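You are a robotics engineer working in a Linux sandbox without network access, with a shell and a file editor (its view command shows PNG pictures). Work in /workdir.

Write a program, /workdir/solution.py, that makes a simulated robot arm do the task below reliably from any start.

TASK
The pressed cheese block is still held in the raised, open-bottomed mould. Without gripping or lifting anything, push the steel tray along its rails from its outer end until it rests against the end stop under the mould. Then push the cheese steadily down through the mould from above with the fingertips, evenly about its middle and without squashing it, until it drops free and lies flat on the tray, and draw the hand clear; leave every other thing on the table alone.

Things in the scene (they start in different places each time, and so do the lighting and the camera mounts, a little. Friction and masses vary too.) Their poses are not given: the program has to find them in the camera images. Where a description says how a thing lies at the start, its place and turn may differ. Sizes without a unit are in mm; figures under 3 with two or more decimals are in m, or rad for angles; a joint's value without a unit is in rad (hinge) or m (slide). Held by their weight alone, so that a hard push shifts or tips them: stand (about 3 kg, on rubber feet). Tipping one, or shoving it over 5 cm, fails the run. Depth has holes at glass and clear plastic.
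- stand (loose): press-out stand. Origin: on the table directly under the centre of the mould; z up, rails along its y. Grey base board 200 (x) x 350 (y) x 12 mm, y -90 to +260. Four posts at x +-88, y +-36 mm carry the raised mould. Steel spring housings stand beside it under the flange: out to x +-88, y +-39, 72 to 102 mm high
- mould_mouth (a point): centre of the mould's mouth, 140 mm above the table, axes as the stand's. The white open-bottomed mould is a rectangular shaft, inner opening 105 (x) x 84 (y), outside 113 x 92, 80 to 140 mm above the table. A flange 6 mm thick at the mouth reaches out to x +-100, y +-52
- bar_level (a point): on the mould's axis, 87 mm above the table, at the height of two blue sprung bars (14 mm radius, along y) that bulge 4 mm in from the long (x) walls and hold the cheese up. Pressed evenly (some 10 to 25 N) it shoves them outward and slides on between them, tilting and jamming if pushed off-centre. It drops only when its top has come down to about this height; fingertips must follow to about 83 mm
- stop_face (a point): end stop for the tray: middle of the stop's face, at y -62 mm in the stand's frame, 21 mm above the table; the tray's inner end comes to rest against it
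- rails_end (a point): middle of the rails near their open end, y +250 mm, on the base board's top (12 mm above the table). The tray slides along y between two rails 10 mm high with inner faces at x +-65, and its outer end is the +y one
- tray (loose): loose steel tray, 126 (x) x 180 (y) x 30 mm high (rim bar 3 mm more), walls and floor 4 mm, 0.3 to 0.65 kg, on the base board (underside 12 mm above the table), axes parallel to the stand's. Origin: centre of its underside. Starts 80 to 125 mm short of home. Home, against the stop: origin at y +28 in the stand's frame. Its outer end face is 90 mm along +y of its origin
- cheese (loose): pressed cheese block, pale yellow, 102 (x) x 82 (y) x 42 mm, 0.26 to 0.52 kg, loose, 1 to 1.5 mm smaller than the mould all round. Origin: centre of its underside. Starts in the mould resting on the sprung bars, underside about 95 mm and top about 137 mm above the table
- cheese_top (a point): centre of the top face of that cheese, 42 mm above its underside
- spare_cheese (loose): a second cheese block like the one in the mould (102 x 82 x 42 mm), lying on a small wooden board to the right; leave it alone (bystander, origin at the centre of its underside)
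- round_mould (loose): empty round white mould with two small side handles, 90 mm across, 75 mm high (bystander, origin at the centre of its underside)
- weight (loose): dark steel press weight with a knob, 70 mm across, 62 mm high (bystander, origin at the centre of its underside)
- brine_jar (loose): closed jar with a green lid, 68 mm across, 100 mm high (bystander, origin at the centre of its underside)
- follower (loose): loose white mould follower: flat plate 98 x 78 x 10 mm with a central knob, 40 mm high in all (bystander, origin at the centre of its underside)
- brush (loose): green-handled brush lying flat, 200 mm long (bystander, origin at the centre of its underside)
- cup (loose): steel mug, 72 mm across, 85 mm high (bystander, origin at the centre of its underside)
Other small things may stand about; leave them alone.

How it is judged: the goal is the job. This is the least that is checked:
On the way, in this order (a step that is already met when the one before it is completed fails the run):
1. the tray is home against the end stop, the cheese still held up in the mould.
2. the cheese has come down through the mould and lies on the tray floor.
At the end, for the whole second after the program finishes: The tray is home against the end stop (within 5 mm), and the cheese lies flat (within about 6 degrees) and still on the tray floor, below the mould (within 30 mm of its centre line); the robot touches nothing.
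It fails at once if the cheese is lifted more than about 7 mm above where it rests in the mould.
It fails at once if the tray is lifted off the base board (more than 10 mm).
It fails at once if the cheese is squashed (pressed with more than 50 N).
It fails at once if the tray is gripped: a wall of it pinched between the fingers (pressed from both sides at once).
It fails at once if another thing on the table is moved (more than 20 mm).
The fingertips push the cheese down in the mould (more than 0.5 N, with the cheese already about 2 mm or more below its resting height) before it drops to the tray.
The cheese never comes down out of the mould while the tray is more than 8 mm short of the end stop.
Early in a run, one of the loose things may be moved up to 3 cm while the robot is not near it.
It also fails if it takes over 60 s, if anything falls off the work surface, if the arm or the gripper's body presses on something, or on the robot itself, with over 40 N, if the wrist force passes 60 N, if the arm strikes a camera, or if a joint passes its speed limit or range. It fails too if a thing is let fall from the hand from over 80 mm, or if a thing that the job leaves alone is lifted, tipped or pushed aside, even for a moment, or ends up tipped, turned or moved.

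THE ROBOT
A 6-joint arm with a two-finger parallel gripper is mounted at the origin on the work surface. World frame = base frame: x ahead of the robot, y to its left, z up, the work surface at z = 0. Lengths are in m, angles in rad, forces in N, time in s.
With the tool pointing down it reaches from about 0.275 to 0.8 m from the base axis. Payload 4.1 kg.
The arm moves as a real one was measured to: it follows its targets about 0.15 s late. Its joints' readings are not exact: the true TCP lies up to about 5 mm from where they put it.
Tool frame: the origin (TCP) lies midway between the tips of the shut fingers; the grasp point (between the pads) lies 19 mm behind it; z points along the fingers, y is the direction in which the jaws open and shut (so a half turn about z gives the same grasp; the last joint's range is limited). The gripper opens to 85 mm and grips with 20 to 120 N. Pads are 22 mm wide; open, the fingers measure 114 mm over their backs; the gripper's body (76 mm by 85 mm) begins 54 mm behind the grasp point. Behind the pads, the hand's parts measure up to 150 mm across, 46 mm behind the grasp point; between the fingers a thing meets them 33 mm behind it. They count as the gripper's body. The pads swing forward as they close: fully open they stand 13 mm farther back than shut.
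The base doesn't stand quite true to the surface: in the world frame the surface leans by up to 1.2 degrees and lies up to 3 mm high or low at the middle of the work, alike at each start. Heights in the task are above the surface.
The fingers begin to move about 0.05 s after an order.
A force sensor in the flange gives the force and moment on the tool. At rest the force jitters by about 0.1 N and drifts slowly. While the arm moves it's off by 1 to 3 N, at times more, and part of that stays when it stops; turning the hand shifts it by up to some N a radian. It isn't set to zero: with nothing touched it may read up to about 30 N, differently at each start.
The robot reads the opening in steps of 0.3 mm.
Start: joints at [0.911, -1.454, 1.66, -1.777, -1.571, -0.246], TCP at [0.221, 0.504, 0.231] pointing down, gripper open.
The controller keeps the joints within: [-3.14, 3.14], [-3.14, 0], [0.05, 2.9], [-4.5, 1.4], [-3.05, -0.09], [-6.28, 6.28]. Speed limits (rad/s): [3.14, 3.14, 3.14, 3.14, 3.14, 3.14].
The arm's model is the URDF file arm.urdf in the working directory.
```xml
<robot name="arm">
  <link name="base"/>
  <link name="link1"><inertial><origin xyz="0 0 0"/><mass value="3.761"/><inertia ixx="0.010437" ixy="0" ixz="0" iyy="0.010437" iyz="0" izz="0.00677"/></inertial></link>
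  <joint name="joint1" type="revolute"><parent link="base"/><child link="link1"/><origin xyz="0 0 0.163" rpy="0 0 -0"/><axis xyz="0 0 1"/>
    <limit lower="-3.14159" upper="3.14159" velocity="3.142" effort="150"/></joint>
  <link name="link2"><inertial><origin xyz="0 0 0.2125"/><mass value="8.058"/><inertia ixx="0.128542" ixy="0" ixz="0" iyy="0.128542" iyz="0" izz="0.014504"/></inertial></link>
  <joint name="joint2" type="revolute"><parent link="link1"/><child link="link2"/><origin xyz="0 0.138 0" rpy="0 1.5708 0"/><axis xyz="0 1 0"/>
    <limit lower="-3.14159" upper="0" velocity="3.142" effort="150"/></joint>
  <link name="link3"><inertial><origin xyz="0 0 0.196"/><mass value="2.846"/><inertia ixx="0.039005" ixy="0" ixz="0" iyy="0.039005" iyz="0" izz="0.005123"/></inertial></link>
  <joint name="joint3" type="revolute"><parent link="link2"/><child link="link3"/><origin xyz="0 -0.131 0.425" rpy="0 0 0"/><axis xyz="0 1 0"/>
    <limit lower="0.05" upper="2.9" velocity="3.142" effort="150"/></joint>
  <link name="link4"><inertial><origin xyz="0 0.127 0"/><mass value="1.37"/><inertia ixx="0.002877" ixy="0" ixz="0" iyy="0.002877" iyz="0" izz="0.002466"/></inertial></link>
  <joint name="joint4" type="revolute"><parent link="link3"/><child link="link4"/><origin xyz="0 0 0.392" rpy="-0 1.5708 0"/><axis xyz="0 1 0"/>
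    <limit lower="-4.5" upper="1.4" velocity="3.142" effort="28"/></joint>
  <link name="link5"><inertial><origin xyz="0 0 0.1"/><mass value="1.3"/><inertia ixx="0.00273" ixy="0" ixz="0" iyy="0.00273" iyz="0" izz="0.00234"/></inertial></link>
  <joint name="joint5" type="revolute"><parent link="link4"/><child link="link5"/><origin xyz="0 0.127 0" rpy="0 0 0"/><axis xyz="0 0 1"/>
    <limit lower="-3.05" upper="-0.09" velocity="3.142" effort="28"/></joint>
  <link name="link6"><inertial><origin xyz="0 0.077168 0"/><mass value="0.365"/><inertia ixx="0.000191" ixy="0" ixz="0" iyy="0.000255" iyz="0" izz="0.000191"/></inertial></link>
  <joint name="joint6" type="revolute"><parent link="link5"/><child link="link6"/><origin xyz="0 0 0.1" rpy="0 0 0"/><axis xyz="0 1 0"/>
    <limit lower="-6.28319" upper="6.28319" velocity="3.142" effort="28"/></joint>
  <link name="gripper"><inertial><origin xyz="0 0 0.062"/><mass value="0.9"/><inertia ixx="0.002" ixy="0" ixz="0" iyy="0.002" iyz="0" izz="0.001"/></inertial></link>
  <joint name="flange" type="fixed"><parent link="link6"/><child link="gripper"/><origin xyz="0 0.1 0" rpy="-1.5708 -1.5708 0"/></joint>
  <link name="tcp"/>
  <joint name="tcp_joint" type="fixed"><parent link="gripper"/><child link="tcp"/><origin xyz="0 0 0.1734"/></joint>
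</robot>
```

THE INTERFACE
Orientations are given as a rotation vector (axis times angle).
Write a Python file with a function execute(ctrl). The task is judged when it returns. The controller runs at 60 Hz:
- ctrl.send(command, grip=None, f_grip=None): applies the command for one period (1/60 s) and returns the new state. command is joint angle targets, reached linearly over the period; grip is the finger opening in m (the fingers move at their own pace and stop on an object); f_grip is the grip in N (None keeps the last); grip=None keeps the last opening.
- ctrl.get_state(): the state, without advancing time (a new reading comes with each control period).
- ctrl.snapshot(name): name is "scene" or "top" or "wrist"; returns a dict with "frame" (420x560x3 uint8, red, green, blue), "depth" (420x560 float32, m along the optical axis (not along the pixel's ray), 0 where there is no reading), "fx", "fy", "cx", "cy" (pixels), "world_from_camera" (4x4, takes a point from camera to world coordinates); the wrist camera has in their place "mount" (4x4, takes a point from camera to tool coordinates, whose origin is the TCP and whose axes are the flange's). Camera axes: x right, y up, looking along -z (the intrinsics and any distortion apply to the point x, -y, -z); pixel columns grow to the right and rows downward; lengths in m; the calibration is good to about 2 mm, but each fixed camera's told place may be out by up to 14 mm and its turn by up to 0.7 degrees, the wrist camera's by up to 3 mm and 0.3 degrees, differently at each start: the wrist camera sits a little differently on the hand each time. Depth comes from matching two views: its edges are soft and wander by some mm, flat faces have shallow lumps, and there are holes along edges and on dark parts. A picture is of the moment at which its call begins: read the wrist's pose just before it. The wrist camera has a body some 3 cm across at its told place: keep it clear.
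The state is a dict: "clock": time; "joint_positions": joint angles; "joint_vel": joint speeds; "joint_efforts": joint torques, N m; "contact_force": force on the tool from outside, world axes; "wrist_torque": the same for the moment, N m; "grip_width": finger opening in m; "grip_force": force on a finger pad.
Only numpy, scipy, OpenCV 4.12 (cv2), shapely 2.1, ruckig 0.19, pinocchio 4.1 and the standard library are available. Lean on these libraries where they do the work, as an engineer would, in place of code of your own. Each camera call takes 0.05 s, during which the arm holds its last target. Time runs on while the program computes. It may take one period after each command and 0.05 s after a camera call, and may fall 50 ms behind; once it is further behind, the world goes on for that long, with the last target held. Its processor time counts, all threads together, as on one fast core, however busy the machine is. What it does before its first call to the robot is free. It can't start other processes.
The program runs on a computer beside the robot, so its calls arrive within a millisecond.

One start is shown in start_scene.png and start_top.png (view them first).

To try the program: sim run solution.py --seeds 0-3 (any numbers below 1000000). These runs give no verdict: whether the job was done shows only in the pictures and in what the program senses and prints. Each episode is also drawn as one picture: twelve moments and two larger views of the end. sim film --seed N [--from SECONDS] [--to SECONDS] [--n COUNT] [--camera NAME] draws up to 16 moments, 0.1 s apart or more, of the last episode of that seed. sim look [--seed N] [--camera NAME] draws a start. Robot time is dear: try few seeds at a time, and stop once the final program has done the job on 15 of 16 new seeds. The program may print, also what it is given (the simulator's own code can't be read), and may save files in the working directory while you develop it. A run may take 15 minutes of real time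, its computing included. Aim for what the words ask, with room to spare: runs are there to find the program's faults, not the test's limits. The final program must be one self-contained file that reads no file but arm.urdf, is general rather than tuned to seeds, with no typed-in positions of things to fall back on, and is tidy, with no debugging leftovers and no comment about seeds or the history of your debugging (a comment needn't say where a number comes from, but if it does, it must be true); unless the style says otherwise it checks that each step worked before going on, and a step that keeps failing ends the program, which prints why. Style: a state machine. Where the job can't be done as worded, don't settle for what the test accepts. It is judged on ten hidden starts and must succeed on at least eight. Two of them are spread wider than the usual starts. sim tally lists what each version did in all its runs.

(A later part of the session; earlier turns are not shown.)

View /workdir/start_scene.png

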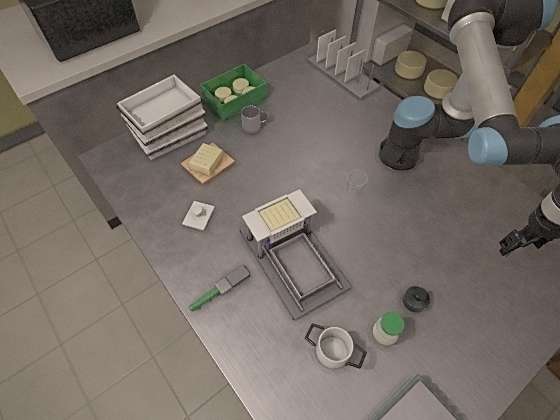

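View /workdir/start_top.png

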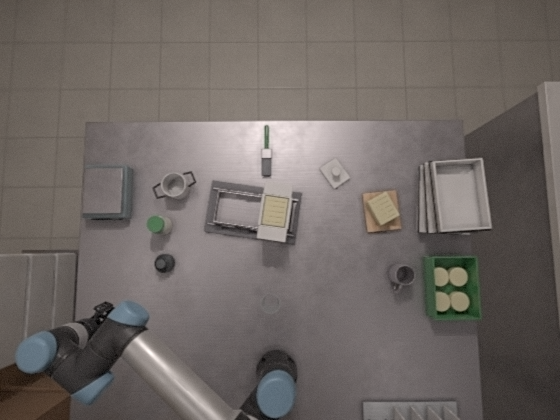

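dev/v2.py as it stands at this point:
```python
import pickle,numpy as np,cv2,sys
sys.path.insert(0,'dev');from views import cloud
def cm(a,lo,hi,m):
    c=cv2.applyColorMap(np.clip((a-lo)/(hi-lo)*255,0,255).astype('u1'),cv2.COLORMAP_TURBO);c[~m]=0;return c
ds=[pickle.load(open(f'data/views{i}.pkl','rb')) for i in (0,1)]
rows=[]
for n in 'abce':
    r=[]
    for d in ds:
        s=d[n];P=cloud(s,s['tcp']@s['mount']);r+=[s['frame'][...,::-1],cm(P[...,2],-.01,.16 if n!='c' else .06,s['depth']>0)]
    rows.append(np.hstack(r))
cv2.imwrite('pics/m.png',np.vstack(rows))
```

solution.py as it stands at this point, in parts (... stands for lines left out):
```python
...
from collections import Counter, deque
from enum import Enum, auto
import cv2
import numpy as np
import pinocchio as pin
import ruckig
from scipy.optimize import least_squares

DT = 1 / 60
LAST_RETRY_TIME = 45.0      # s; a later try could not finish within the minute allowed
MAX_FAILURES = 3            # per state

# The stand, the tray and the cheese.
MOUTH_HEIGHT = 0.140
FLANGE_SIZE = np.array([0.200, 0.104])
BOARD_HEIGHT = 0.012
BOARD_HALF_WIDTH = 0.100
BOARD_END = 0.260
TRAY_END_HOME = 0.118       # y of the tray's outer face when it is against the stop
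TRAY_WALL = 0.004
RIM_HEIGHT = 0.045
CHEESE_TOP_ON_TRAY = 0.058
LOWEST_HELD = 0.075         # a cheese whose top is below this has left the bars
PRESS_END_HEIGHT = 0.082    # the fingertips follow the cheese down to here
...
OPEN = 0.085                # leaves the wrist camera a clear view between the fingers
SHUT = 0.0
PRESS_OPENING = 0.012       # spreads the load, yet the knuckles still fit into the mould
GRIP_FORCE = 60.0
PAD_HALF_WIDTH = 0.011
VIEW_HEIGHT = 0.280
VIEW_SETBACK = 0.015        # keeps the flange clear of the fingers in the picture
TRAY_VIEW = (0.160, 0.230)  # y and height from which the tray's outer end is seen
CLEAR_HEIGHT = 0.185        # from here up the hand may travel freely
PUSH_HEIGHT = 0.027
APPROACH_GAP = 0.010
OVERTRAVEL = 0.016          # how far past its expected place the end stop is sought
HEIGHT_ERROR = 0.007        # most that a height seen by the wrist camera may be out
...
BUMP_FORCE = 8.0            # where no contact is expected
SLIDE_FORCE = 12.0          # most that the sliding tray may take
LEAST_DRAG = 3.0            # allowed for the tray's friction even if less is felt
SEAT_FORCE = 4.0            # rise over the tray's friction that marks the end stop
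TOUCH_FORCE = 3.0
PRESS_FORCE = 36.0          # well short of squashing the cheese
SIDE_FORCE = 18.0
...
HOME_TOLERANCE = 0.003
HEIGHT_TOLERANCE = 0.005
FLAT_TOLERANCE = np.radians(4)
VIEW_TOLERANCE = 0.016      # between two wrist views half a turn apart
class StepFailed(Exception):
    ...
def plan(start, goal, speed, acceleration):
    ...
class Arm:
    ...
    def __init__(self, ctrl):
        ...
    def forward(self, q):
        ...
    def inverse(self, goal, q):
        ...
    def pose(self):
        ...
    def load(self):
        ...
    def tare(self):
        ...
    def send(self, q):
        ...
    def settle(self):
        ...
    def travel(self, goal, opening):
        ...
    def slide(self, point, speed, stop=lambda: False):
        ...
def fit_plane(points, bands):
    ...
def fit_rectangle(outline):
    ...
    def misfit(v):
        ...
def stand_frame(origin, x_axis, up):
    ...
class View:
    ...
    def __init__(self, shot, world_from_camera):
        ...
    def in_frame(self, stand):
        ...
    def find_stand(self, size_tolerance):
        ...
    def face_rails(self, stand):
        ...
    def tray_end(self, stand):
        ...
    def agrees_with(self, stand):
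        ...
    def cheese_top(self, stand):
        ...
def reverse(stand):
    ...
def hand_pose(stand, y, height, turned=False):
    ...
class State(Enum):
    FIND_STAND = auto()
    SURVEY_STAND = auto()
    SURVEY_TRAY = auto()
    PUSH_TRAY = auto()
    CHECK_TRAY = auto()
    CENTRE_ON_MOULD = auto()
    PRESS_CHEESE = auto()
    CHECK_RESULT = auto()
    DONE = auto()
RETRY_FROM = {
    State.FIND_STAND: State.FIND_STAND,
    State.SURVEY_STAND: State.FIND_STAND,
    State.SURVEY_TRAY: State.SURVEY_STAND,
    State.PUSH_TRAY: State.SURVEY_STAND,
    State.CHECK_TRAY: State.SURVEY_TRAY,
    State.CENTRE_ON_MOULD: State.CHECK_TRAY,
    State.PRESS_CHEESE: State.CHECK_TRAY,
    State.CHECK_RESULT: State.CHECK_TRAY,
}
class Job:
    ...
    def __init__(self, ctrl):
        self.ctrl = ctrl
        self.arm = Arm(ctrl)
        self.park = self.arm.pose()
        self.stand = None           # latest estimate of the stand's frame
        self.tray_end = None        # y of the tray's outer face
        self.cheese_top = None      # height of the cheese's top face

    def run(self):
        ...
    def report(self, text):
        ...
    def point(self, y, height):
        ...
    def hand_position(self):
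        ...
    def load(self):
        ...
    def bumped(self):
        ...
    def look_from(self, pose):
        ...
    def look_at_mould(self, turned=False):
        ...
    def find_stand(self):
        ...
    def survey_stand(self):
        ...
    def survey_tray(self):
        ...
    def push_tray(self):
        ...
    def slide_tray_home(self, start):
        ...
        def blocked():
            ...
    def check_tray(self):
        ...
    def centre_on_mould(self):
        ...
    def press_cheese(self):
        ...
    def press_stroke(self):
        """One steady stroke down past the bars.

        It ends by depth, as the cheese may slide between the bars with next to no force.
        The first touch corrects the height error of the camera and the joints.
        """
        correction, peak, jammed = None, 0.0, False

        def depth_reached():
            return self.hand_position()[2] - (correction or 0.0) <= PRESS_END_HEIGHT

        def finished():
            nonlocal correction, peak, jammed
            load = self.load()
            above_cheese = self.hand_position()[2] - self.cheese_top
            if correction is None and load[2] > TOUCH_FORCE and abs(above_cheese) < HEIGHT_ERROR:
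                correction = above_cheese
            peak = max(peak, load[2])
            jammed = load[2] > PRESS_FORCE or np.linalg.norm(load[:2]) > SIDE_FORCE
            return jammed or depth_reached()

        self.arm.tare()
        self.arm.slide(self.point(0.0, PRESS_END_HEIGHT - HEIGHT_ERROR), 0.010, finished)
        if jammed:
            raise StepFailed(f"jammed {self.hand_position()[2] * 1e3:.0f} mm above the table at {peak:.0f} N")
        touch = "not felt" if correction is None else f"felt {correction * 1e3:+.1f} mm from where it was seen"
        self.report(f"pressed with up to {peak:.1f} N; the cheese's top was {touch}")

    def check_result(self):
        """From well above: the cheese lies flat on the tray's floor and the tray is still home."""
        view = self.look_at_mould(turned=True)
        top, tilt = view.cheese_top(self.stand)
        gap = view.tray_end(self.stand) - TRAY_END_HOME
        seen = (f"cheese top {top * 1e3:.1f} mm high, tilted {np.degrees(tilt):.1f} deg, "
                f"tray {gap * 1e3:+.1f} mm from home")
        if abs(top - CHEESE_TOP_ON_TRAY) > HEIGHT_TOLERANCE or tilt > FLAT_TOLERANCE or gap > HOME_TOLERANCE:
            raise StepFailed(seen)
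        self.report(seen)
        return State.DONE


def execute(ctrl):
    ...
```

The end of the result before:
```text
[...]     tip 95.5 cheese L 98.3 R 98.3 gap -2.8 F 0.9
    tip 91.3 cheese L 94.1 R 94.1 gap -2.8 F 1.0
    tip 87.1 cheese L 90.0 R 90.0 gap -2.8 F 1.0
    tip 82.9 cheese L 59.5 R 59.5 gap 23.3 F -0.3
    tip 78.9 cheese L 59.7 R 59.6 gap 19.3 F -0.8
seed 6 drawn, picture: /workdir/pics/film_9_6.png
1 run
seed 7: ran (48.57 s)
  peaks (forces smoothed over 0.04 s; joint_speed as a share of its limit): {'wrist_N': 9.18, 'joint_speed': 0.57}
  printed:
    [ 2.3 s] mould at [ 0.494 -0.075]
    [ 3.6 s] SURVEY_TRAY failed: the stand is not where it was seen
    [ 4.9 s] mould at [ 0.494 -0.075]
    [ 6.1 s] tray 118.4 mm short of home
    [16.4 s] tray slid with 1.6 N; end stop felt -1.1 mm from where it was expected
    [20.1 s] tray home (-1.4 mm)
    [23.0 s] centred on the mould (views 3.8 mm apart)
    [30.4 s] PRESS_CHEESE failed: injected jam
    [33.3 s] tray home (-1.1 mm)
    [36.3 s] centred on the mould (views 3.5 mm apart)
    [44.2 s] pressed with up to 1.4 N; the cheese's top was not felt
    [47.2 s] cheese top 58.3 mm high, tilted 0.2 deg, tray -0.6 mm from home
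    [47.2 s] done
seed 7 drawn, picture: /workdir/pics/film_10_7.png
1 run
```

```bash
cd /workdir; python3 - <<'E'
s=open('solution.py').read()
def R(a,b):
    global s
    assert s.count(a)==1,a
    s=s.replace(a,b)
R("LAST_RETRY_TIME = 45.0 ","LAST_RETRY_TIME = 42.0 ")
R("        self.cheese_top = None      # height of the cheese's top face\n","        self.cheese_top = None      # height of the cheese's top face\n        self.touch_offset = None    # height at which that face was felt, less the height seen\n")
i=s.index("        correction, peak, jammed = None");j=s.index("    def check_result")
s=s[:i]+'''        peak, jammed = 0.0, False

        def finished():
            nonlocal peak, jammed
            load, height = self.load(), self.hand_position()[2]
            offset = height - self.cheese_top
            if self.touch_offset is None and load[2] > TOUCH_FORCE and abs(offset) < HEIGHT_ERROR:
                self.touch_offset = offset
            peak = max(peak, load[2])
            jammed = load[2] > PRESS_FORCE or np.linalg.norm(load[:2]) > SIDE_FORCE
            return jammed or height - (self.touch_offset or 0.0) <= PRESS_END_HEIGHT

        self.arm.tare()
        self.arm.slide(self.point(0.0, PRESS_END_HEIGHT - HEIGHT_ERROR), 0.010, finished)
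        if jammed:
            raise StepFailed(f"jammed {self.hand_position()[2] * 1e3:.0f} mm above the table at {peak:.0f} N")
        self.report(f"pressed with up to {peak:.1f} N")

'''+s[j:]
open('solution.py','w').write(s)
E
cat solution.py; sim run solution.py --seeds 100-107
```

```text
"""Push the tray home under the mould, then press the cheese down onto it.

A state machine: every state does one step, checks it and names the next state.
Lengths are in m. The stand's frame has its origin on the table under the mould's
centre, z up and +y along the rails towards their open end.
"""
from collections import Counter, deque
from enum import Enum, auto

import cv2
import numpy as np
import pinocchio as pin
import ruckig
from scipy.optimize import least_squares

DT = 1 / 60
LAST_RETRY_TIME = 42.0      # s; a later try could not finish within the minute allowed
MAX_FAILURES = 3            # per state

# The stand, the tray and the cheese.
MOUTH_HEIGHT = 0.140
FLANGE_SIZE = np.array([0.200, 0.104])
BOARD_HEIGHT = 0.012
BOARD_HALF_WIDTH = 0.100
BOARD_END = 0.260
TRAY_END_HOME = 0.118       # y of the tray's outer face when it is against the stop
TRAY_WALL = 0.004
RIM_HEIGHT = 0.045
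CHEESE_TOP_ON_TRAY = 0.058
LOWEST_HELD = 0.075         # a cheese whose top is below this has left the bars
PRESS_END_HEIGHT = 0.082    # the fingertips follow the cheese down to here

# The hand.
OPEN = 0.085                # leaves the wrist camera a clear view between the fingers
SHUT = 0.0
PRESS_OPENING = 0.012       # spreads the load, yet the knuckles still fit into the mould
GRIP_FORCE = 60.0
PAD_HALF_WIDTH = 0.011
VIEW_HEIGHT = 0.280
VIEW_SETBACK = 0.015        # keeps the flange clear of the fingers in the picture
TRAY_VIEW = (0.160, 0.230)  # y and height from which the tray's outer end is seen
CLEAR_HEIGHT = 0.185        # from here up the hand may travel freely
PUSH_HEIGHT = 0.027
APPROACH_GAP = 0.010
OVERTRAVEL = 0.016          # how far past its expected place the end stop is sought
HEIGHT_ERROR = 0.007        # most that a height seen by the wrist camera may be out

# Forces, in N.
BUMP_FORCE = 8.0            # where no contact is expected
SLIDE_FORCE = 12.0          # most that the sliding tray may take
LEAST_DRAG = 3.0            # allowed for the tray's friction even if less is felt
SEAT_FORCE = 4.0            # rise over the tray's friction that marks the end stop
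TOUCH_FORCE = 3.0
PRESS_FORCE = 36.0          # well short of squashing the cheese
SIDE_FORCE = 18.0

# Tolerances of the checks.
HOME_TOLERANCE = 0.003
HEIGHT_TOLERANCE = 0.005
FLAT_TOLERANCE = np.radians(4)
VIEW_TOLERANCE = 0.016      # between two wrist views half a turn apart


class StepFailed(Exception):
    """A step did not work; the message says why."""


# ---------------------------------------------------------------------- the arm

def plan(start, goal, speed, acceleration):
    """Set points, one per control period, of a jerk-limited move from rest to rest."""
    n = len(start)
    request = ruckig.InputParameter(n)
    request.current_position = list(start)
    request.target_position = list(goal)
    request.max_velocity = [speed] * n
    request.max_acceleration = [acceleration] * n
    request.max_jerk = [6 * acceleration] * n
    request.synchronization = ruckig.Synchronization.Phase
    trajectory = ruckig.Trajectory(n)
    ruckig.Ruckig(n).calculate(request, trajectory)
    times = np.append(np.arange(DT, trajectory.duration, DT), trajectory.duration)
    return np.array([trajectory.at_time(t)[0] for t in times])


class Arm:
    """Free and force-guarded moves. Poses are pinocchio SE3s of the TCP in the world."""

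    def __init__(self, ctrl):
        self.ctrl = ctrl
        self.model = pin.buildModelFromUrdf("arm.urdf")
        self.data = self.model.createData()
        self.tcp = self.model.getFrameId("tcp")
        self.state = ctrl.get_state()
        self.target = np.array(self.state["joint_positions"])
        self.opening = OPEN
        self.forces = deque([self.state["contact_force"]], maxlen=8)
        self.tare()

    def forward(self, q):
        pin.framesForwardKinematics(self.model, self.data, q)
        return self.data.oMf[self.tcp].copy()

    def inverse(self, goal, q):
        for _ in range(100):
            pose = self.forward(q)
            error = np.r_[goal.translation - pose.translation,
                          pin.log3(goal.rotation @ pose.rotation.T)]
            if np.linalg.norm(error) < 1e-6:
                if np.all((q > self.model.lowerPositionLimit) & (q < self.model.upperPositionLimit)):
                    return q
                break
            jacobian = pin.computeFrameJacobian(self.model, self.data, q, self.tcp,
                                                pin.LOCAL_WORLD_ALIGNED)
            step = np.linalg.solve(jacobian, error)
            q = q + step / max(1.0, np.abs(step).max() / 0.2)
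        raise StepFailed(f"{goal.translation.round(3)} is out of reach")

    def pose(self):
        return self.forward(np.asarray(self.state["joint_positions"]))

    def load(self):
        """Outside force on the tool since the last tare, world axes, without single spikes."""
        return np.median(list(self.forces)[-3:], axis=0) - self.force_zero

    def tare(self):
        self.force_zero = np.mean(self.forces, axis=0)

    def send(self, q):
        self.target = q
        self.state = self.ctrl.send(q, grip=self.opening, f_grip=GRIP_FORCE)
        self.forces.append(self.state["contact_force"])

    def settle(self):
        """Hold the target until the arm has caught up with it, or for half a second under load."""
        for tick in range(30):
            self.send(self.target)
            if tick >= 8 and np.abs(self.state["joint_positions"] - self.target).max() < 3e-4:
                return

    def travel(self, goal, opening):
        """Joint-space move, for use above everything on the table, setting the fingers on the way."""
        q = self.inverse(goal, self.target)
        q[5] = (q[5] + np.pi) % (2 * np.pi) - np.pi
        self.opening = opening
        for point in plan(self.target, q, 1.8, 3.0):
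            self.send(point)
        for _ in range(10):
            self.settle()
            if abs(self.state["grip_width"] - opening) < 0.002:
                return
        raise StepFailed("the fingers did not reach their opening")

    def slide(self, point, speed, stop=lambda: False):
        """Move the TCP straight to `point`. Returns True if `stop()` ended the move early."""
        start = self.forward(self.target)
        path = point - start.translation
        length = max(np.linalg.norm(path), 1e-9)
        for distance, in plan([0.0], [length], speed, 0.5):
            goal = pin.SE3(start.rotation, start.translation + path * distance / length)
            self.send(self.inverse(goal, self.target))
            if stop():
                # The arm trails its target, so hold where it is, not where it was sent.
                self.target = np.array(self.state["joint_positions"])
                self.settle()
                return True
        self.settle()
        return stop()


# ------------------------------------------------------------------- perception

def fit_plane(points, bands):
    """Unit upward normal and offset of a near-level plane, trimming to each band in turn."""
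    design = np.c_[points[:, :2], np.ones(len(points))]
    keep = np.ones(len(points), bool)
    for band in (*bands, np.inf):
        if keep.sum() < 50:
            raise StepFailed("too few depth readings to fit a surface")
        a, b, c = np.linalg.lstsq(design[keep], points[keep, 2], rcond=None)[0]
        keep = np.abs(design @ (a, b, c) - points[:, 2]) < band
    scale = np.linalg.norm([a, b, 1.0])
    return np.array([-a, -b, 1.0]) / scale, c / scale


def fit_rectangle(outline):
    """Centre, direction of the long side and size of the rectangle through 2-D points."""
    centre, (length, width), degrees = cv2.minAreaRect(outline.astype(np.float32))
    if length < width:
        length, width, degrees = width, length, degrees + 90

    def misfit(v):
        c, s = np.cos(v[2]), np.sin(v[2])
        return (np.abs((outline - v[:2]) @ [[c, -s], [s, c]]) - v[3:] / 2).max(axis=1)

    v = least_squares(misfit, [*centre, np.radians(degrees), length, width],
                      loss="soft_l1", f_scale=0.001, max_nfev=30).x
    return v[:2], v[2], v[3:]


def stand_frame(origin, x_axis, up):
    y_axis = np.cross(up, x_axis)
    y_axis /= np.linalg.norm(y_axis)
    return pin.SE3(np.column_stack([np.cross(y_axis, up), y_axis, up]), origin)


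class View:
    """One depth picture, as points in the world with heights above the table."""

    def __init__(self, shot, world_from_camera):
        depth = shot["depth"]
        rows, columns = np.indices(depth.shape)
        rays = np.stack([(columns - shot["cx"]) / shot["fx"], (shot["cy"] - rows) / shot["fy"],
                         -np.ones(depth.shape)], axis=-1)
        self.eye = world_from_camera[:3, 3]
        self.rays = rays @ world_from_camera[:3, :3].T
        self.points = self.eye + self.rays * np.where(depth > 0, depth, np.nan)[..., None]
        sample = self.points[::3, ::3].reshape(-1, 3)
        on_table = (np.abs(sample[:, 2]) < 0.035) & (np.linalg.norm(sample, axis=1) < 0.9)
        self.up, self.level = fit_plane(sample[on_table], (0.012, 0.007, 0.005, 0.004))
        self.heights = self.points @ self.up - self.level

    def in_frame(self, stand):
        """Per-pixel x and y in the stand's frame, and height above the table."""
        local = (self.points - stand.translation) @ stand.rotation
        return local[..., 0], local[..., 1], self.heights

    def find_stand(self, size_tolerance):
        """The stand's frame, from the flange: the one rectangle of its size at its height."""
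        mask = (np.abs(self.heights - MOUTH_HEIGHT) < 0.018).astype(np.uint8)
        mask = cv2.morphologyEx(mask, cv2.MORPH_CLOSE, np.ones((3, 3), np.uint8))
        mask = cv2.morphologyEx(mask, cv2.MORPH_OPEN, np.ones((3, 3), np.uint8))
        candidates = []
        for contour in cv2.findContours(mask, cv2.RETR_EXTERNAL, cv2.CHAIN_APPROX_NONE)[0]:
            if cv2.contourArea(contour) < 400:
                continue
            rays = self.rays[contour[:, 0, 1], contour[:, 0, 0]]
            ranges = (self.level + MOUTH_HEIGHT - self.eye @ self.up) / (rays @ self.up)
            centre, angle, size = fit_rectangle((self.eye + rays * ranges[:, None])[:, :2])
            candidates.append((np.abs(size - FLANGE_SIZE).max(), centre, angle))
        error, centre, angle = min(candidates, key=lambda c: c[0], default=(np.inf, None, None))
        if error > size_tolerance:
            raise StepFailed("the mould's flange is not in view")
        mouth = np.r_[centre, (self.level + MOUTH_HEIGHT - centre @ self.up[:2]) / self.up[2]]
        return stand_frame(mouth - MOUTH_HEIGHT * self.up, [np.cos(angle), np.sin(angle), 0], self.up)

    def face_rails(self, stand):
        """Turn the frame, if need be, so that the base board's long side lies along +y."""
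        x, y, height = self.in_frame(stand)
        strip = (np.abs(x) < 0.09) & (np.abs(y) > 0.11) & (np.abs(y) < BOARD_END)
        raised = (height > BOARD_HEIGHT / 2) & (height < RIM_HEIGHT + 0.01)
        ahead, behind = (raised[side].sum() / max(side.sum(), 1)
                         for side in (strip & (y > 0), strip & (y < 0)))
        if max(ahead, behind) < 0.6:
            raise StepFailed("the stand's base board is not in view")
        return stand if ahead > behind else reverse(stand)

    def tray_end(self, stand):
        """y of the tray's outer face, from the outermost crosswise ridge at rim height."""
        x, y, height = self.in_frame(stand)
        rim = y[(np.abs(x) < 0.045) & (y > 0.09) & (y < BOARD_END) & (np.abs(height - RIM_HEIGHT) < 0.008)]
        if len(rim) < 30:
            raise StepFailed("the tray's outer end is not in view")
        return np.median(rim[rim > np.percentile(rim, 90) - 0.008]) + TRAY_WALL / 2

    def agrees_with(self, stand):
        """Whether the base board's edges near its open end are where the frame puts them."""
        x, y, height = self.in_frame(stand)
        beyond = np.maximum(np.abs(x) - BOARD_HALF_WIDTH, y - BOARD_END)
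        seen = (y > BOARD_END - 0.08) & (height < RIM_HEIGHT + 0.01)
        raised = height > BOARD_HEIGHT / 2
        inside = raised[seen & (beyond > -0.014) & (beyond < -0.006)]
        outside = raised[seen & (beyond > 0.006) & (beyond < 0.014)]
        return inside.size > 100 and inside.mean() > 0.9 and outside.mean() < 0.25

    def cheese_top(self, stand):
        """Height and tilt of the cheese's top face, seen down the mould."""
        x, y, height = self.in_frame(stand)
        middle = (np.abs(x) < 0.035) & (np.abs(y) < 0.025) & (height < MOUTH_HEIGHT + 0.01)
        normal, _ = fit_plane(self.points[middle], (0.004, 0.002))
        return np.median(height[middle]), np.arccos(min(normal @ self.up, 1.0))


def reverse(stand):
    """The frame turned half a turn about its z axis."""
    return stand * pin.SE3(np.diag([-1.0, -1.0, 1.0]), np.zeros(3))


def hand_pose(stand, y, height, turned=False):
    """Tool pointing down at the table over the stand's centre line, jaws across the rails.

    The wrist camera is on the side of the rails' open end, or opposite if `turned`.
    """
    side = -1.0 if turned else 1.0
    rotation = np.array([[0, side, 0], [side, 0, 0], [0, 0, -1.0]])
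    return stand * pin.SE3(rotation, np.array([0.0, y, height]))


# ------------------------------------------------------------ the state machine

class State(Enum):
    FIND_STAND = auto()
    SURVEY_STAND = auto()
    SURVEY_TRAY = auto()
    PUSH_TRAY = auto()
    CHECK_TRAY = auto()
    CENTRE_ON_MOULD = auto()
    PRESS_CHEESE = auto()
    CHECK_RESULT = auto()
    DONE = auto()


RETRY_FROM = {
    State.FIND_STAND: State.FIND_STAND,
    State.SURVEY_STAND: State.FIND_STAND,
    State.SURVEY_TRAY: State.SURVEY_STAND,
    State.PUSH_TRAY: State.SURVEY_STAND,
    State.CHECK_TRAY: State.SURVEY_TRAY,
    State.CENTRE_ON_MOULD: State.CHECK_TRAY,
    State.PRESS_CHEESE: State.CHECK_TRAY,
    State.CHECK_RESULT: State.CHECK_TRAY,
}


class Job:
    """One method per state. Each leaves the hand above the mould's height."""

    def __init__(self, ctrl):
        self.ctrl = ctrl
        self.arm = Arm(ctrl)
        self.park = self.arm.pose()
        self.stand = None           # latest estimate of the stand's frame
        self.tray_end = None        # y of the tray's outer face
        self.cheese_top = None      # height of the cheese's top face
        self.touch_offset = None    # height at which that face was felt, less the height seen

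    def run(self):
        state, failures = State.FIND_STAND, Counter()
        while state is not State.DONE:
            try:
                state = getattr(self, state.name.lower())()
            except StepFailed as failure:
                failures[state] += 1
                self.report(f"{state.name} failed: {failure}")
                if failures[state] >= MAX_FAILURES:
                    return self.report(f"giving up: {state.name} keeps failing")
                if self.arm.state["clock"] > LAST_RETRY_TIME:
                    return self.report("giving up: no time for another try")
                state = RETRY_FROM[state]
        self.report("done")

    def report(self, text):
        print(f"[{self.arm.state['clock']:4.1f} s] {text}")

    # Helpers

    def point(self, y, height):
        return self.stand.act(np.array([0.0, y, height]))

    def hand_position(self):
        return self.stand.actInv(self.arm.pose().translation)

    def load(self):
        """Force on the hand in the stand's axes."""
        return self.arm.load() @ self.stand.rotation

    def bumped(self):
        return np.linalg.norm(self.load()) > BUMP_FORCE

    def look_from(self, pose):
        self.arm.travel(pose, OPEN)
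        tool = self.arm.pose().homogeneous
        shot = self.ctrl.snapshot("wrist")
        return View(shot, tool @ shot["mount"])

    def look_at_mould(self, turned=False):
        """Take a wrist picture over the mould and update the stand's frame from it."""
        setback = VIEW_SETBACK if turned else -VIEW_SETBACK
        view = self.look_from(hand_pose(self.stand, setback, VIEW_HEIGHT, turned))
        stand = view.find_stand(size_tolerance=0.012)
        same_way = stand.rotation[:, 1] @ self.stand.rotation[:, 1] > 0
        self.stand = stand if same_way else reverse(stand)
        return view

    # States

    def find_stand(self):
        """Rough pose of the stand from a fixed camera, with the arm out of the way."""
        self.arm.travel(self.park, OPEN)
        reasons = []
        for camera in ("top", "scene"):
            shot = self.ctrl.snapshot(camera)
            try:
                view = View(shot, shot["world_from_camera"])
                self.stand = view.face_rails(view.find_stand(size_tolerance=0.025))
                return State.SURVEY_STAND
            except StepFailed as failure:
                reasons.append(f"{camera} camera: {failure}")
        raise StepFailed("; ".join(reasons))

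    def survey_stand(self):
        """Close pose of the stand from the wrist camera."""
        self.look_at_mould()
        self.report(f"mould at {self.stand.translation[:2].round(3)}")
        return State.SURVEY_TRAY

    def survey_tray(self):
        """Find the tray's outer end, and make sure the stand has stayed where it was."""
        view = self.look_from(hand_pose(self.stand, *TRAY_VIEW))
        if not view.agrees_with(self.stand):
            raise StepFailed("the stand is not where it was seen")
        self.tray_end = view.tray_end(self.stand)
        self.report(f"tray {(self.tray_end - TRAY_END_HOME) * 1e3:.1f} mm short of home")
        return State.PUSH_TRAY

    def push_tray(self):
        """Lower the shut fingers behind the tray, push it to the stop and rise again."""
        arm = self.arm
        start = self.tray_end + PAD_HALF_WIDTH + APPROACH_GAP
        arm.travel(hand_pose(self.stand, start, CLEAR_HEIGHT), SHUT)
        arm.tare()
        try:
            if (arm.slide(self.point(start, RIM_HEIGHT + 0.015), 0.15, self.bumped)
                    or arm.slide(self.point(start, PUSH_HEIGHT), 0.04, self.bumped)):
                raise StepFailed("something is in the way behind the tray")
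            self.slide_tray_home(start)
        finally:
            _, y, height = self.hand_position()
            clear = max(y, min(y + 0.015, start))
            arm.slide(self.point(clear, height), 0.06)
            arm.slide(self.point(clear, CLEAR_HEIGHT), 0.25)
        return State.CHECK_TRAY

    def slide_tray_home(self, start):
        """Slide the tray most of the way, then creep on until the end stop is felt."""
        arm = self.arm
        home = TRAY_END_HOME + PAD_HALF_WIDTH
        drag = []

        def blocked():
            drag.append(self.load()[1])
            return drag[-1] > SLIDE_FORCE

        arm.tare()
        if arm.slide(self.point(min(start, home + APPROACH_GAP), PUSH_HEIGHT), 0.035, blocked):
            raise StepFailed("the tray is blocked short of the end stop")
        friction = np.percentile(drag, 75)
        limit = max(friction, LEAST_DRAG) + SEAT_FORCE
        if not arm.slide(self.point(home - OVERTRAVEL, PUSH_HEIGHT), 0.007, lambda: self.load()[1] > limit):
            raise StepFailed("the end stop was not felt")
        self.report(f"tray slid with {friction:.1f} N; end stop felt "
                    f"{(self.hand_position()[1] - home) * 1e3:+.1f} mm from where it was expected")

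    def check_tray(self):
        """The cheese is only pressed once the tray is seen to be home."""
        view = self.look_at_mould()
        gap = view.tray_end(self.stand) - TRAY_END_HOME
        if gap > HOME_TOLERANCE:
            raise StepFailed(f"the tray is {gap * 1e3:.1f} mm short of home")
        self.report(f"tray home ({gap * 1e3:+.1f} mm)")
        return State.CENTRE_ON_MOULD

    def centre_on_mould(self):
        """Average the last view with one half a turn round: the camera mount's error cancels."""
        first = self.stand
        view = self.look_at_mould(turned=True)
        spread = np.linalg.norm(self.stand.translation - first.translation)
        if spread > VIEW_TOLERANCE:
            raise StepFailed(f"two views of the mould differ by {spread * 1e3:.0f} mm")
        self.cheese_top, _ = view.cheese_top(self.stand)
        self.stand = pin.SE3.Interpolate(first, self.stand, 0.5)
        self.report(f"centred on the mould (views {spread * 1e3:.1f} mm apart)")
        return State.PRESS_CHEESE if self.cheese_top > LOWEST_HELD else State.CHECK_RESULT

    def press_cheese(self):
        """Bring the fingertips over the middle of the cheese, press it out and rise again."""
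        arm = self.arm
        arm.travel(hand_pose(self.stand, 0.0, CLEAR_HEIGHT, turned=True), PRESS_OPENING)
        arm.tare()
        try:
            if arm.slide(self.point(0.0, self.cheese_top + APPROACH_GAP), 0.05, self.bumped):
                raise StepFailed("something is in the way above the cheese")
            self.press_stroke()
        finally:
            arm.slide(self.point(0.0, CLEAR_HEIGHT), 0.08)
        return State.CHECK_RESULT

    def press_stroke(self):
        """One steady stroke down past the bars.

        It ends by depth, as the cheese may slide between the bars with next to no force.
        The first touch corrects the height error of the camera and the joints.
        """
        peak, jammed = 0.0, False

        def finished():
            nonlocal peak, jammed
            load, height = self.load(), self.hand_position()[2]
            offset = height - self.cheese_top
            if self.touch_offset is None and load[2] > TOUCH_FORCE and abs(offset) < HEIGHT_ERROR:
                self.touch_offset = offset
            peak = max(peak, load[2])
            jammed = load[2] > PRESS_FORCE or np.linalg.norm(load[:2]) > SIDE_FORCE
            return jammed or height - (self.touch_offset or 0.0) <= PRESS_END_HEIGHT

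        self.arm.tare()
        self.arm.slide(self.point(0.0, PRESS_END_HEIGHT - HEIGHT_ERROR), 0.010, finished)
        if jammed:
            raise StepFailed(f"jammed {self.hand_position()[2] * 1e3:.0f} mm above the table at {peak:.0f} N")
        self.report(f"pressed with up to {peak:.1f} N")

    def check_result(self):
        """From well above: the cheese lies flat on the tray's floor and the tray is still home."""
        view = self.look_at_mould(turned=True)
        top, tilt = view.cheese_top(self.stand)
        gap = view.tray_end(self.stand) - TRAY_END_HOME
        seen = (f"cheese top {top * 1e3:.1f} mm high, tilted {np.degrees(tilt):.1f} deg, "
                f"tray {gap * 1e3:+.1f} mm from home")
        if abs(top - CHEESE_TOP_ON_TRAY) > HEIGHT_TOLERANCE or tilt > FLAT_TOLERANCE or gap > HOME_TOLERANCE:
            raise StepFailed(seen)
        self.report(seen)
        return State.DONE


def execute(ctrl):
    Job(ctrl).run()
seed 100: ran (32.8 s)
  peaks (forces smoothed over 0.04 s; joint_speed as a share of its limit): {'wrist_N': 8.4, 'joint_speed': 0.57}
  printed:
    [ 2.3 s] mould at [ 0.606 -0.133]
    [ 3.5 s] tray 81.1 mm short of home
    [12.4 s] tray slid with 1.3 N; end stop felt -0.2 mm from where it was expected
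    [15.9 s] tray home (-0.5 mm)
    [18.9 s] centred on the mould (views 3.4 mm apart)
    [28.4 s] pressed with up to 9.0 N
    [31.4 s] cheese top 58.4 mm high, tilted 0.2 deg, tray -0.8 mm from home
    [31.4 s] done
seed 101: ran (34.27 s)
  peaks (forces smoothed over 0.04 s; joint_speed as a share of its limit): {'wrist_N': 8.85, 'joint_speed': 0.57}
  printed:
    [ 2.4 s] mould at [ 0.608 -0.216]
    [ 3.6 s] tray 120.4 mm short of home
    [13.8 s] tray slid with 1.5 N; end stop felt -0.3 mm from where it was expected
    [17.3 s] tray home (-1.5 mm)
    [20.3 s] centred on the mould (views 2.4 mm apart)
    [29.9 s] pressed with up to 8.3 N
    [32.9 s] cheese top 58.4 mm high, tilted 0.1 deg, tray -0.6 mm from home
    [32.9 s] done
seed 102: ran (33.67 s)
  peaks (forces smoothed over 0.04 s; joint_speed as a share of its limit): {'wrist_N': 9.94, 'joint_speed': 0.57}
  printed:
    [ 2.1 s] mould at [0.505 0.044]
    [ 3.4 s] tray 100.0 mm short of home
    [13.5 s] tray slid with 2.0 N; end stop felt -2.7 mm from where it was expected
    [17.1 s] tray home (-0.5 mm)
    [20.0 s] centred on the mould (views 4.6 mm apart)
    [29.3 s] pressed with up to 9.1 N
    [32.3 s] cheese top 58.5 mm high, tilted 0.2 deg, tray -0.3 mm from home
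    [32.3 s] done
seed 103: ran (32.97 s)
  peaks (forces smoothed over 0.04 s; joint_speed as a share of its limit): {'wrist_N': 10.45, 'joint_speed': 0.57}
  printed:
    [ 2.5 s] mould at [ 0.62  -0.238]
    [ 3.7 s] tray 84.3 mm short of home
    [12.6 s] tray slid with 1.9 N; end stop felt +0.0 mm from where it was expected
    [16.2 s] tray home (-0.7 mm)
    [19.2 s] centred on the mould (views 2.1 mm apart)
    [28.6 s] pressed with up to 8.4 N
    [31.6 s] cheese top 58.5 mm high, tilted 0.2 deg, tray -0.7 mm from home
    [31.6 s] done
seed 104: ran (34.03 s)
  peaks (forces smoothed over 0.04 s; joint_speed as a share of its limit): {'wrist_N': 8.99, 'joint_speed': 0.57}
  printed:
    [ 2.3 s] mould at [0.445 0.005]
    [ 3.7 s] tray 95.9 mm short of home
    [13.3 s] tray slid with 1.4 N; end stop felt -1.1 mm from where it was expected
    [16.9 s] tray home (-1.3 mm)
    [19.9 s] centred on the mould (views 3.3 mm apart)
    [29.6 s] pressed with up to 9.0 N
    [32.7 s] cheese top 58.3 mm high, tilted 0.2 deg, tray -1.0 mm from home
    [32.7 s] done
seed 105: ran (33.13 s)
  peaks (forces smoothed over 0.04 s; joint_speed as a share of its limit): {'wrist_N': 8.79, 'joint_speed': 0.57}
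  printed:
    [ 2.1 s] mould at [0.606 0.05 ]
    [ 3.3 s] tray 87.9 mm short of home
    [12.7 s] tray slid with 1.4 N; end stop felt -2.3 mm from where it was expected
    [16.2 s] tray home (-1.5 mm)
    [19.2 s] centred on the mould (views 3.5 mm apart)
    [28.7 s] pressed with up to 7.6 N
    [31.8 s] cheese top 58.5 mm high, tilted 0.2 deg, tray -0.6 mm from home
    [31.8 s] done
seed 106: ran (33.88 s)
  peaks (forces smoothed over 0.04 s; joint_speed as a share of its limit): {'wrist_N': 9.89, 'joint_speed': 0.57}
  printed:
    [ 2.3 s] mould at [ 0.485 -0.055]
    [ 3.6 s] tray 84.2 mm short of home
    [13.2 s] tray slid with 1.9 N; end stop felt -2.4 mm from where it was expected
    [16.9 s] tray home (-0.4 mm)
    [19.8 s] centred on the mould (views 4.2 mm apart)
    [29.4 s] pressed with up to 10.0 N
    [32.5 s] cheese top 58.5 mm high, tilted 0.3 deg, tray -1.0 mm from home
    [32.5 s] done
seed 107: ran (33.4 s)
  peaks (forces smoothed over 0.04 s; joint_speed as a share of its limit): {'wrist_N': 9.29, 'joint_speed': 0.57}
  printed:
    [ 2.3 s] mould at [0.459 0.008]
    [ 3.6 s] tray 83.0 mm short of home
    [12.9 s] tray slid with 2.0 N; end stop felt -2.2 mm from where it was expected
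    [16.6 s] tray home (-0.6 mm)
    [19.5 s] centred on the mould (views 4.1 mm apart)
    [29.0 s] pressed with up to 8.9 N
    [32.0 s] cheese top 58.5 mm high, tilted 0.1 deg, tray -0.8 mm from home
    [32.0 s] done
seed 100 drawn, picture: /workdir/pics/film_18_100.png
seed 101 drawn, picture: /workdir/pics/film_18_101.png
seed 102 drawn, picture: /workdir/pics/film_18_102.png
seed 103 drawn, picture: /workdir/pics/film_18_103.png
seed 104 drawn, picture: /workdir/pics/film_18_104.png
seed 105 drawn, picture: /workdir/pics/film_18_105.png
seed 106 drawn, picture: /workdir/pics/film_18_106.png
seed 107 drawn, picture: /workdir/pics/film_18_107.png
8 run
```

```bash
cd /workdir; sim run solution.py --seeds 108-115 | grep -v drawn
python3 - <<'E'
import subprocess,glob,cv2,numpy as np
T=[];W=[]
for s in range(100,116):
    f=cv2.imread(glob.glob(f'pics/film_*_{s}.png')[0])
    p=subprocess.run(f'sim look --seed {s} --camera top',shell=True,capture_output=True,text=True).stdout.split()[-1]
    a=cv2.resize(cv2.imread(p),(600,450));b=f[675:,600:]
    g=lambda i:cv2.cvtColor(i,cv2.COLOR_BGR2GRAY)
    o=np.dstack([g(b),g(b),g(a)])[110:380,60:560].copy();cv2.putText(o,str(s),(5,20),0,.7,(0,255,255),2);T.append(o)
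    W.append(f[675+60:675+360,140:460])
m=lambda L:np.vstack([np.hstack(L[i:i+4]) for i in range(0,16,4)])
cv2.imwrite('pics/m.png',m(T));cv2.imwrite('pics/m2.png',m(W))
E
```

View /workdir/pics/m.png

View /workdir/pics/m2.png

```text
seed 108: ran (33.07 s)
  peaks (forces smoothed over 0.04 s; joint_speed as a share of its limit): {'wrist_N': 9.99, 'joint_speed': 0.57}
  printed:
    [ 2.2 s] mould at [0.44  0.009]
    [ 3.6 s] tray 82.0 mm short of home
    [12.6 s] tray slid with 1.6 N; end stop felt -0.1 mm from where it was expected
    [16.2 s] tray home (-1.3 mm)
    [19.2 s] centred on the mould (views 4.3 mm apart)
    [28.6 s] pressed with up to 8.6 N
    [31.7 s] cheese top 58.4 mm high, tilted 0.5 deg, tray -1.0 mm from home
    [31.7 s] done
seed 109: ran (33.82 s)
  peaks (forces smoothed over 0.04 s; joint_speed as a share of its limit): {'wrist_N': 9.07, 'joint_speed': 0.57}
  printed:
    [ 2.3 s] mould at [ 0.579 -0.157]
    [ 3.6 s] tray 87.4 mm short of home
    [13.3 s] tray slid with 2.1 N; end stop felt -3.2 mm from where it was expected
    [16.8 s] tray home (-2.0 mm)
    [19.8 s] centred on the mould (views 6.8 mm apart)
    [29.4 s] pressed with up to 8.7 N
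    [32.5 s] cheese top 58.3 mm high, tilted 0.1 deg, tray -0.6 mm from home
    [32.5 s] done
seed 110: ran (34.03 s)
  peaks (forces smoothed over 0.04 s; joint_speed as a share of its limit): {'wrist_N': 8.07, 'joint_speed': 0.57}
  printed:
    [ 2.2 s] mould at [0.581 0.026]
    [ 3.4 s] tray 117.4 mm short of home
    [13.5 s] tray slid with 2.3 N; end stop felt -0.7 mm from where it was expected
    [17.1 s] tray home (-1.7 mm)
    [20.0 s] centred on the mould (views 3.3 mm apart)
    [29.6 s] pressed with up to 6.5 N
    [32.7 s] cheese top 58.4 mm high, tilted 0.2 deg, tray -0.6 mm from home
    [32.7 s] done
seed 111: ran (33.28 s)
  peaks (forces smoothed over 0.04 s; joint_speed as a share of its limit): {'wrist_N': 8.67, 'joint_speed': 0.57}
  printed:
    [ 2.4 s] mould at [ 0.569 -0.142]
    [ 3.6 s] tray 84.1 mm short of home
    [12.8 s] tray slid with 1.6 N; end stop felt -1.5 mm from where it was expected
    [16.4 s] tray home (-1.0 mm)
    [19.3 s] centred on the mould (views 2.8 mm apart)
    [28.9 s] pressed with up to 7.5 N
    [31.9 s] cheese top 58.4 mm high, tilted 0.2 deg, tray -0.2 mm from home
    [31.9 s] done
seed 112: ran (34.27 s)
  peaks (forces smoothed over 0.04 s; joint_speed as a share of its limit): {'wrist_N': 9.29, 'joint_speed': 0.57}
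  printed:
    [ 2.2 s] mould at [ 0.467 -0.062]
    [ 3.5 s] tray 100.0 mm short of home
    [13.6 s] tray slid with 1.9 N; end stop felt -2.5 mm from where it was expected
    [17.2 s] tray home (-0.8 mm)
    [20.2 s] centred on the mould (views 3.3 mm apart)
    [29.8 s] pressed with up to 8.9 N
    [32.9 s] cheese top 58.4 mm high, tilted 0.3 deg, tray -0.4 mm from home
    [32.9 s] done
seed 113: ran (34.8 s)
  peaks (forces smoothed over 0.04 s; joint_speed as a share of its limit): {'wrist_N': 10.16, 'joint_speed': 0.57}
  printed:
    [ 2.5 s] mould at [ 0.577 -0.224]
    [ 3.6 s] tray 123.5 mm short of home
    [14.4 s] tray slid with 1.7 N; end stop felt -4.4 mm from where it was expected
    [18.0 s] tray home (-0.6 mm)
    [20.9 s] centred on the mould (views 6.6 mm apart)
    [30.4 s] pressed with up to 7.8 N
    [33.5 s] cheese top 58.6 mm high, tilted 0.1 deg, tray -0.3 mm from home
    [33.5 s] done
seed 114: ran (34.18 s)
  peaks (forces smoothed over 0.04 s; joint_speed as a share of its limit): {'wrist_N': 9.06, 'joint_speed': 0.57}
  printed:
    [ 2.5 s] mould at [ 0.48  -0.197]
    [ 3.8 s] tray 107.2 mm short of home
    [13.8 s] tray slid with 1.8 N; end stop felt -1.7 mm from where it was expected
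    [17.4 s] tray home (-1.8 mm)
    [20.3 s] centred on the mould (views 3.7 mm apart)
    [29.8 s] pressed with up to 8.9 N
    [32.8 s] cheese top 58.3 mm high, tilted 0.1 deg, tray -0.9 mm from home
    [32.8 s] done
seed 115: ran (33.67 s)
  peaks (forces smoothed over 0.04 s; joint_speed as a share of its limit): {'wrist_N': 10.66, 'joint_speed': 0.57}
  printed:
    [ 2.4 s] mould at [ 0.582 -0.067]
    [ 3.6 s] tray 83.0 mm short of home
    [13.5 s] tray slid with 2.6 N; end stop felt -4.4 mm from where it was expected
    [17.1 s] tray home (-1.7 mm)
    [20.0 s] centred on the mould (views 7.9 mm apart)
    [29.3 s] pressed with up to 8.9 N
    [32.3 s] cheese top 58.1 mm high, tilted 0.2 deg, tray -1.2 mm from home
    [32.3 s] done
8 run
```

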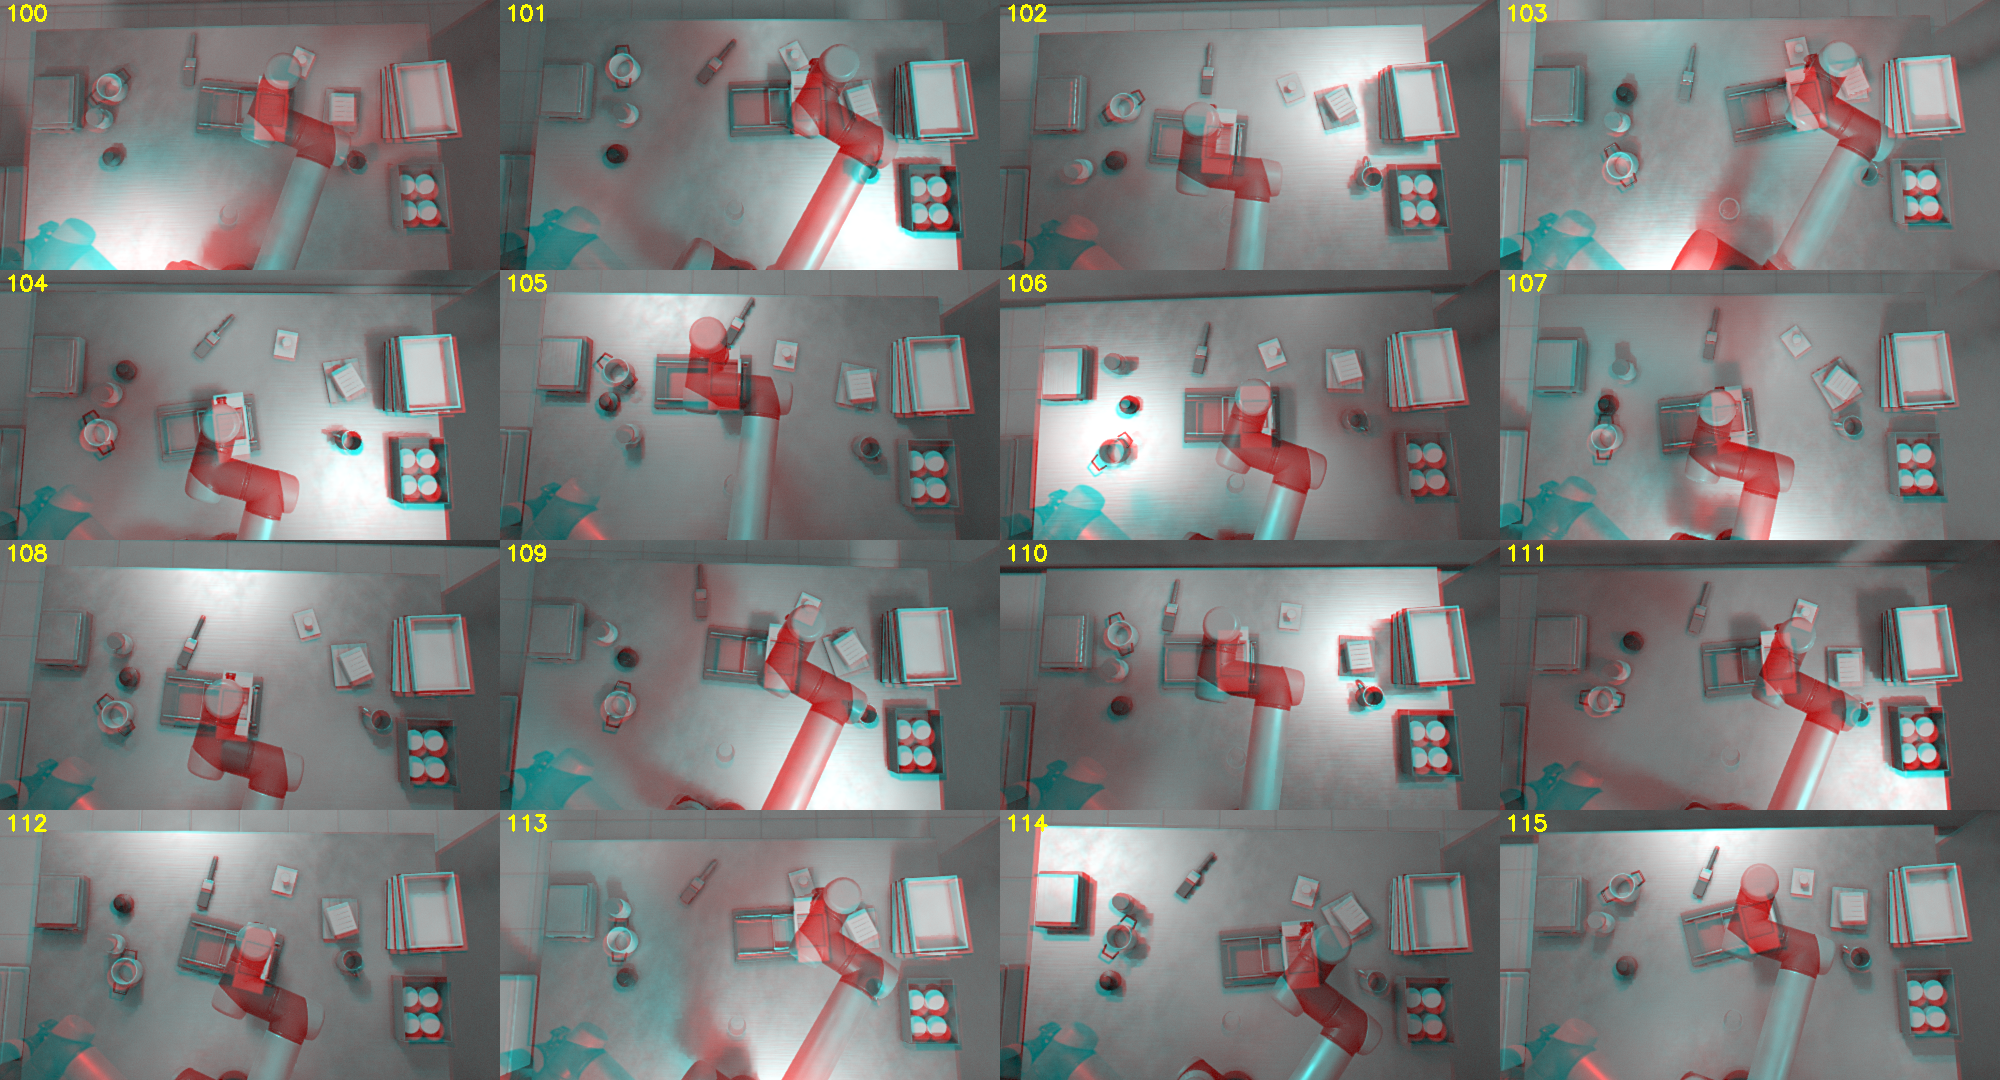

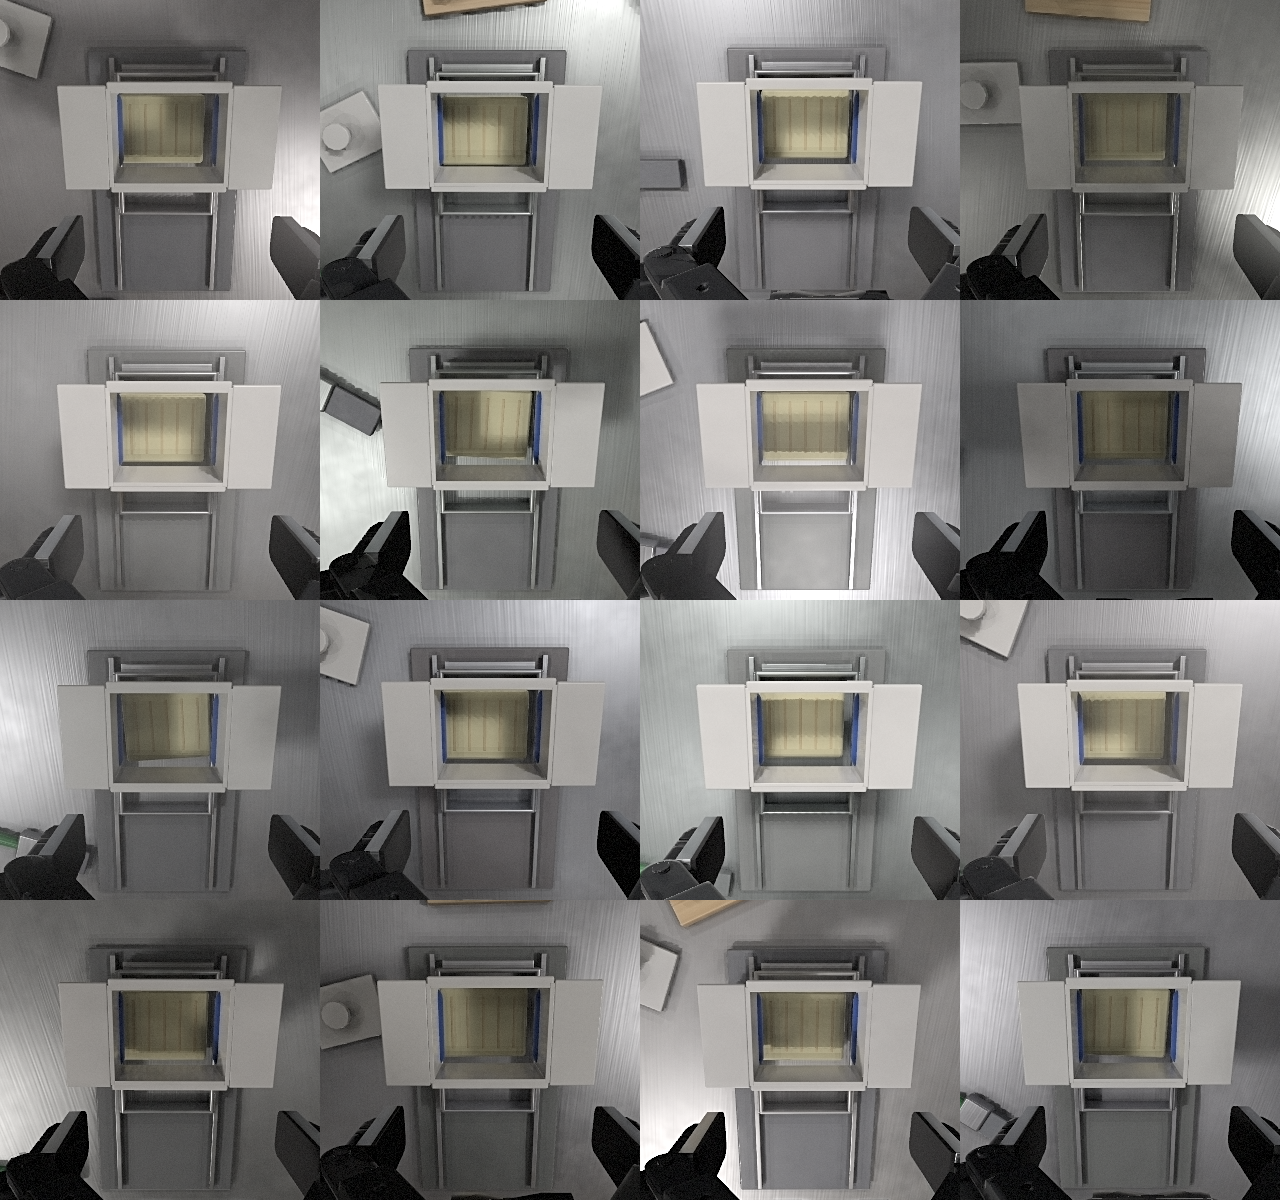

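```bash
cd /workdir; sim tally; rm -rf __pycache__
```

```text
version 1, dev/grab.py: 1 runs, on seeds 1; peak wrist force 0 N, highest fall 0 mm, largest shift of a thing to be left alone 0 mm
version 2, dev/views.py: 2 runs, on seeds 2,4; peak wrist force 2 N, highest fall 0 mm, largest shift of a thing to be left alone 0 mm
version 3, dev/rec.py: 5 runs, on seeds 1-5; peak wrist force 10 N, highest fall 19 mm, largest shift of a thing to be left alone 0 mm
version 4, dev/gap.py: 1 runs, on seeds 6; peak wrist force 10 N, highest fall 11 mm, largest shift of a thing to be left alone 0 mm
version 5, dev/fault.py: 1 runs, on seeds 7; peak wrist force 9 N, highest fall 12 mm, largest shift of a thing to be left alone 0 mm
version 6, solution.py as it stands: 16 runs, on seeds 100-115; peak wrist force 11 N, highest fall 29 mm, largest shift of a thing to be left alone 0 mm
```

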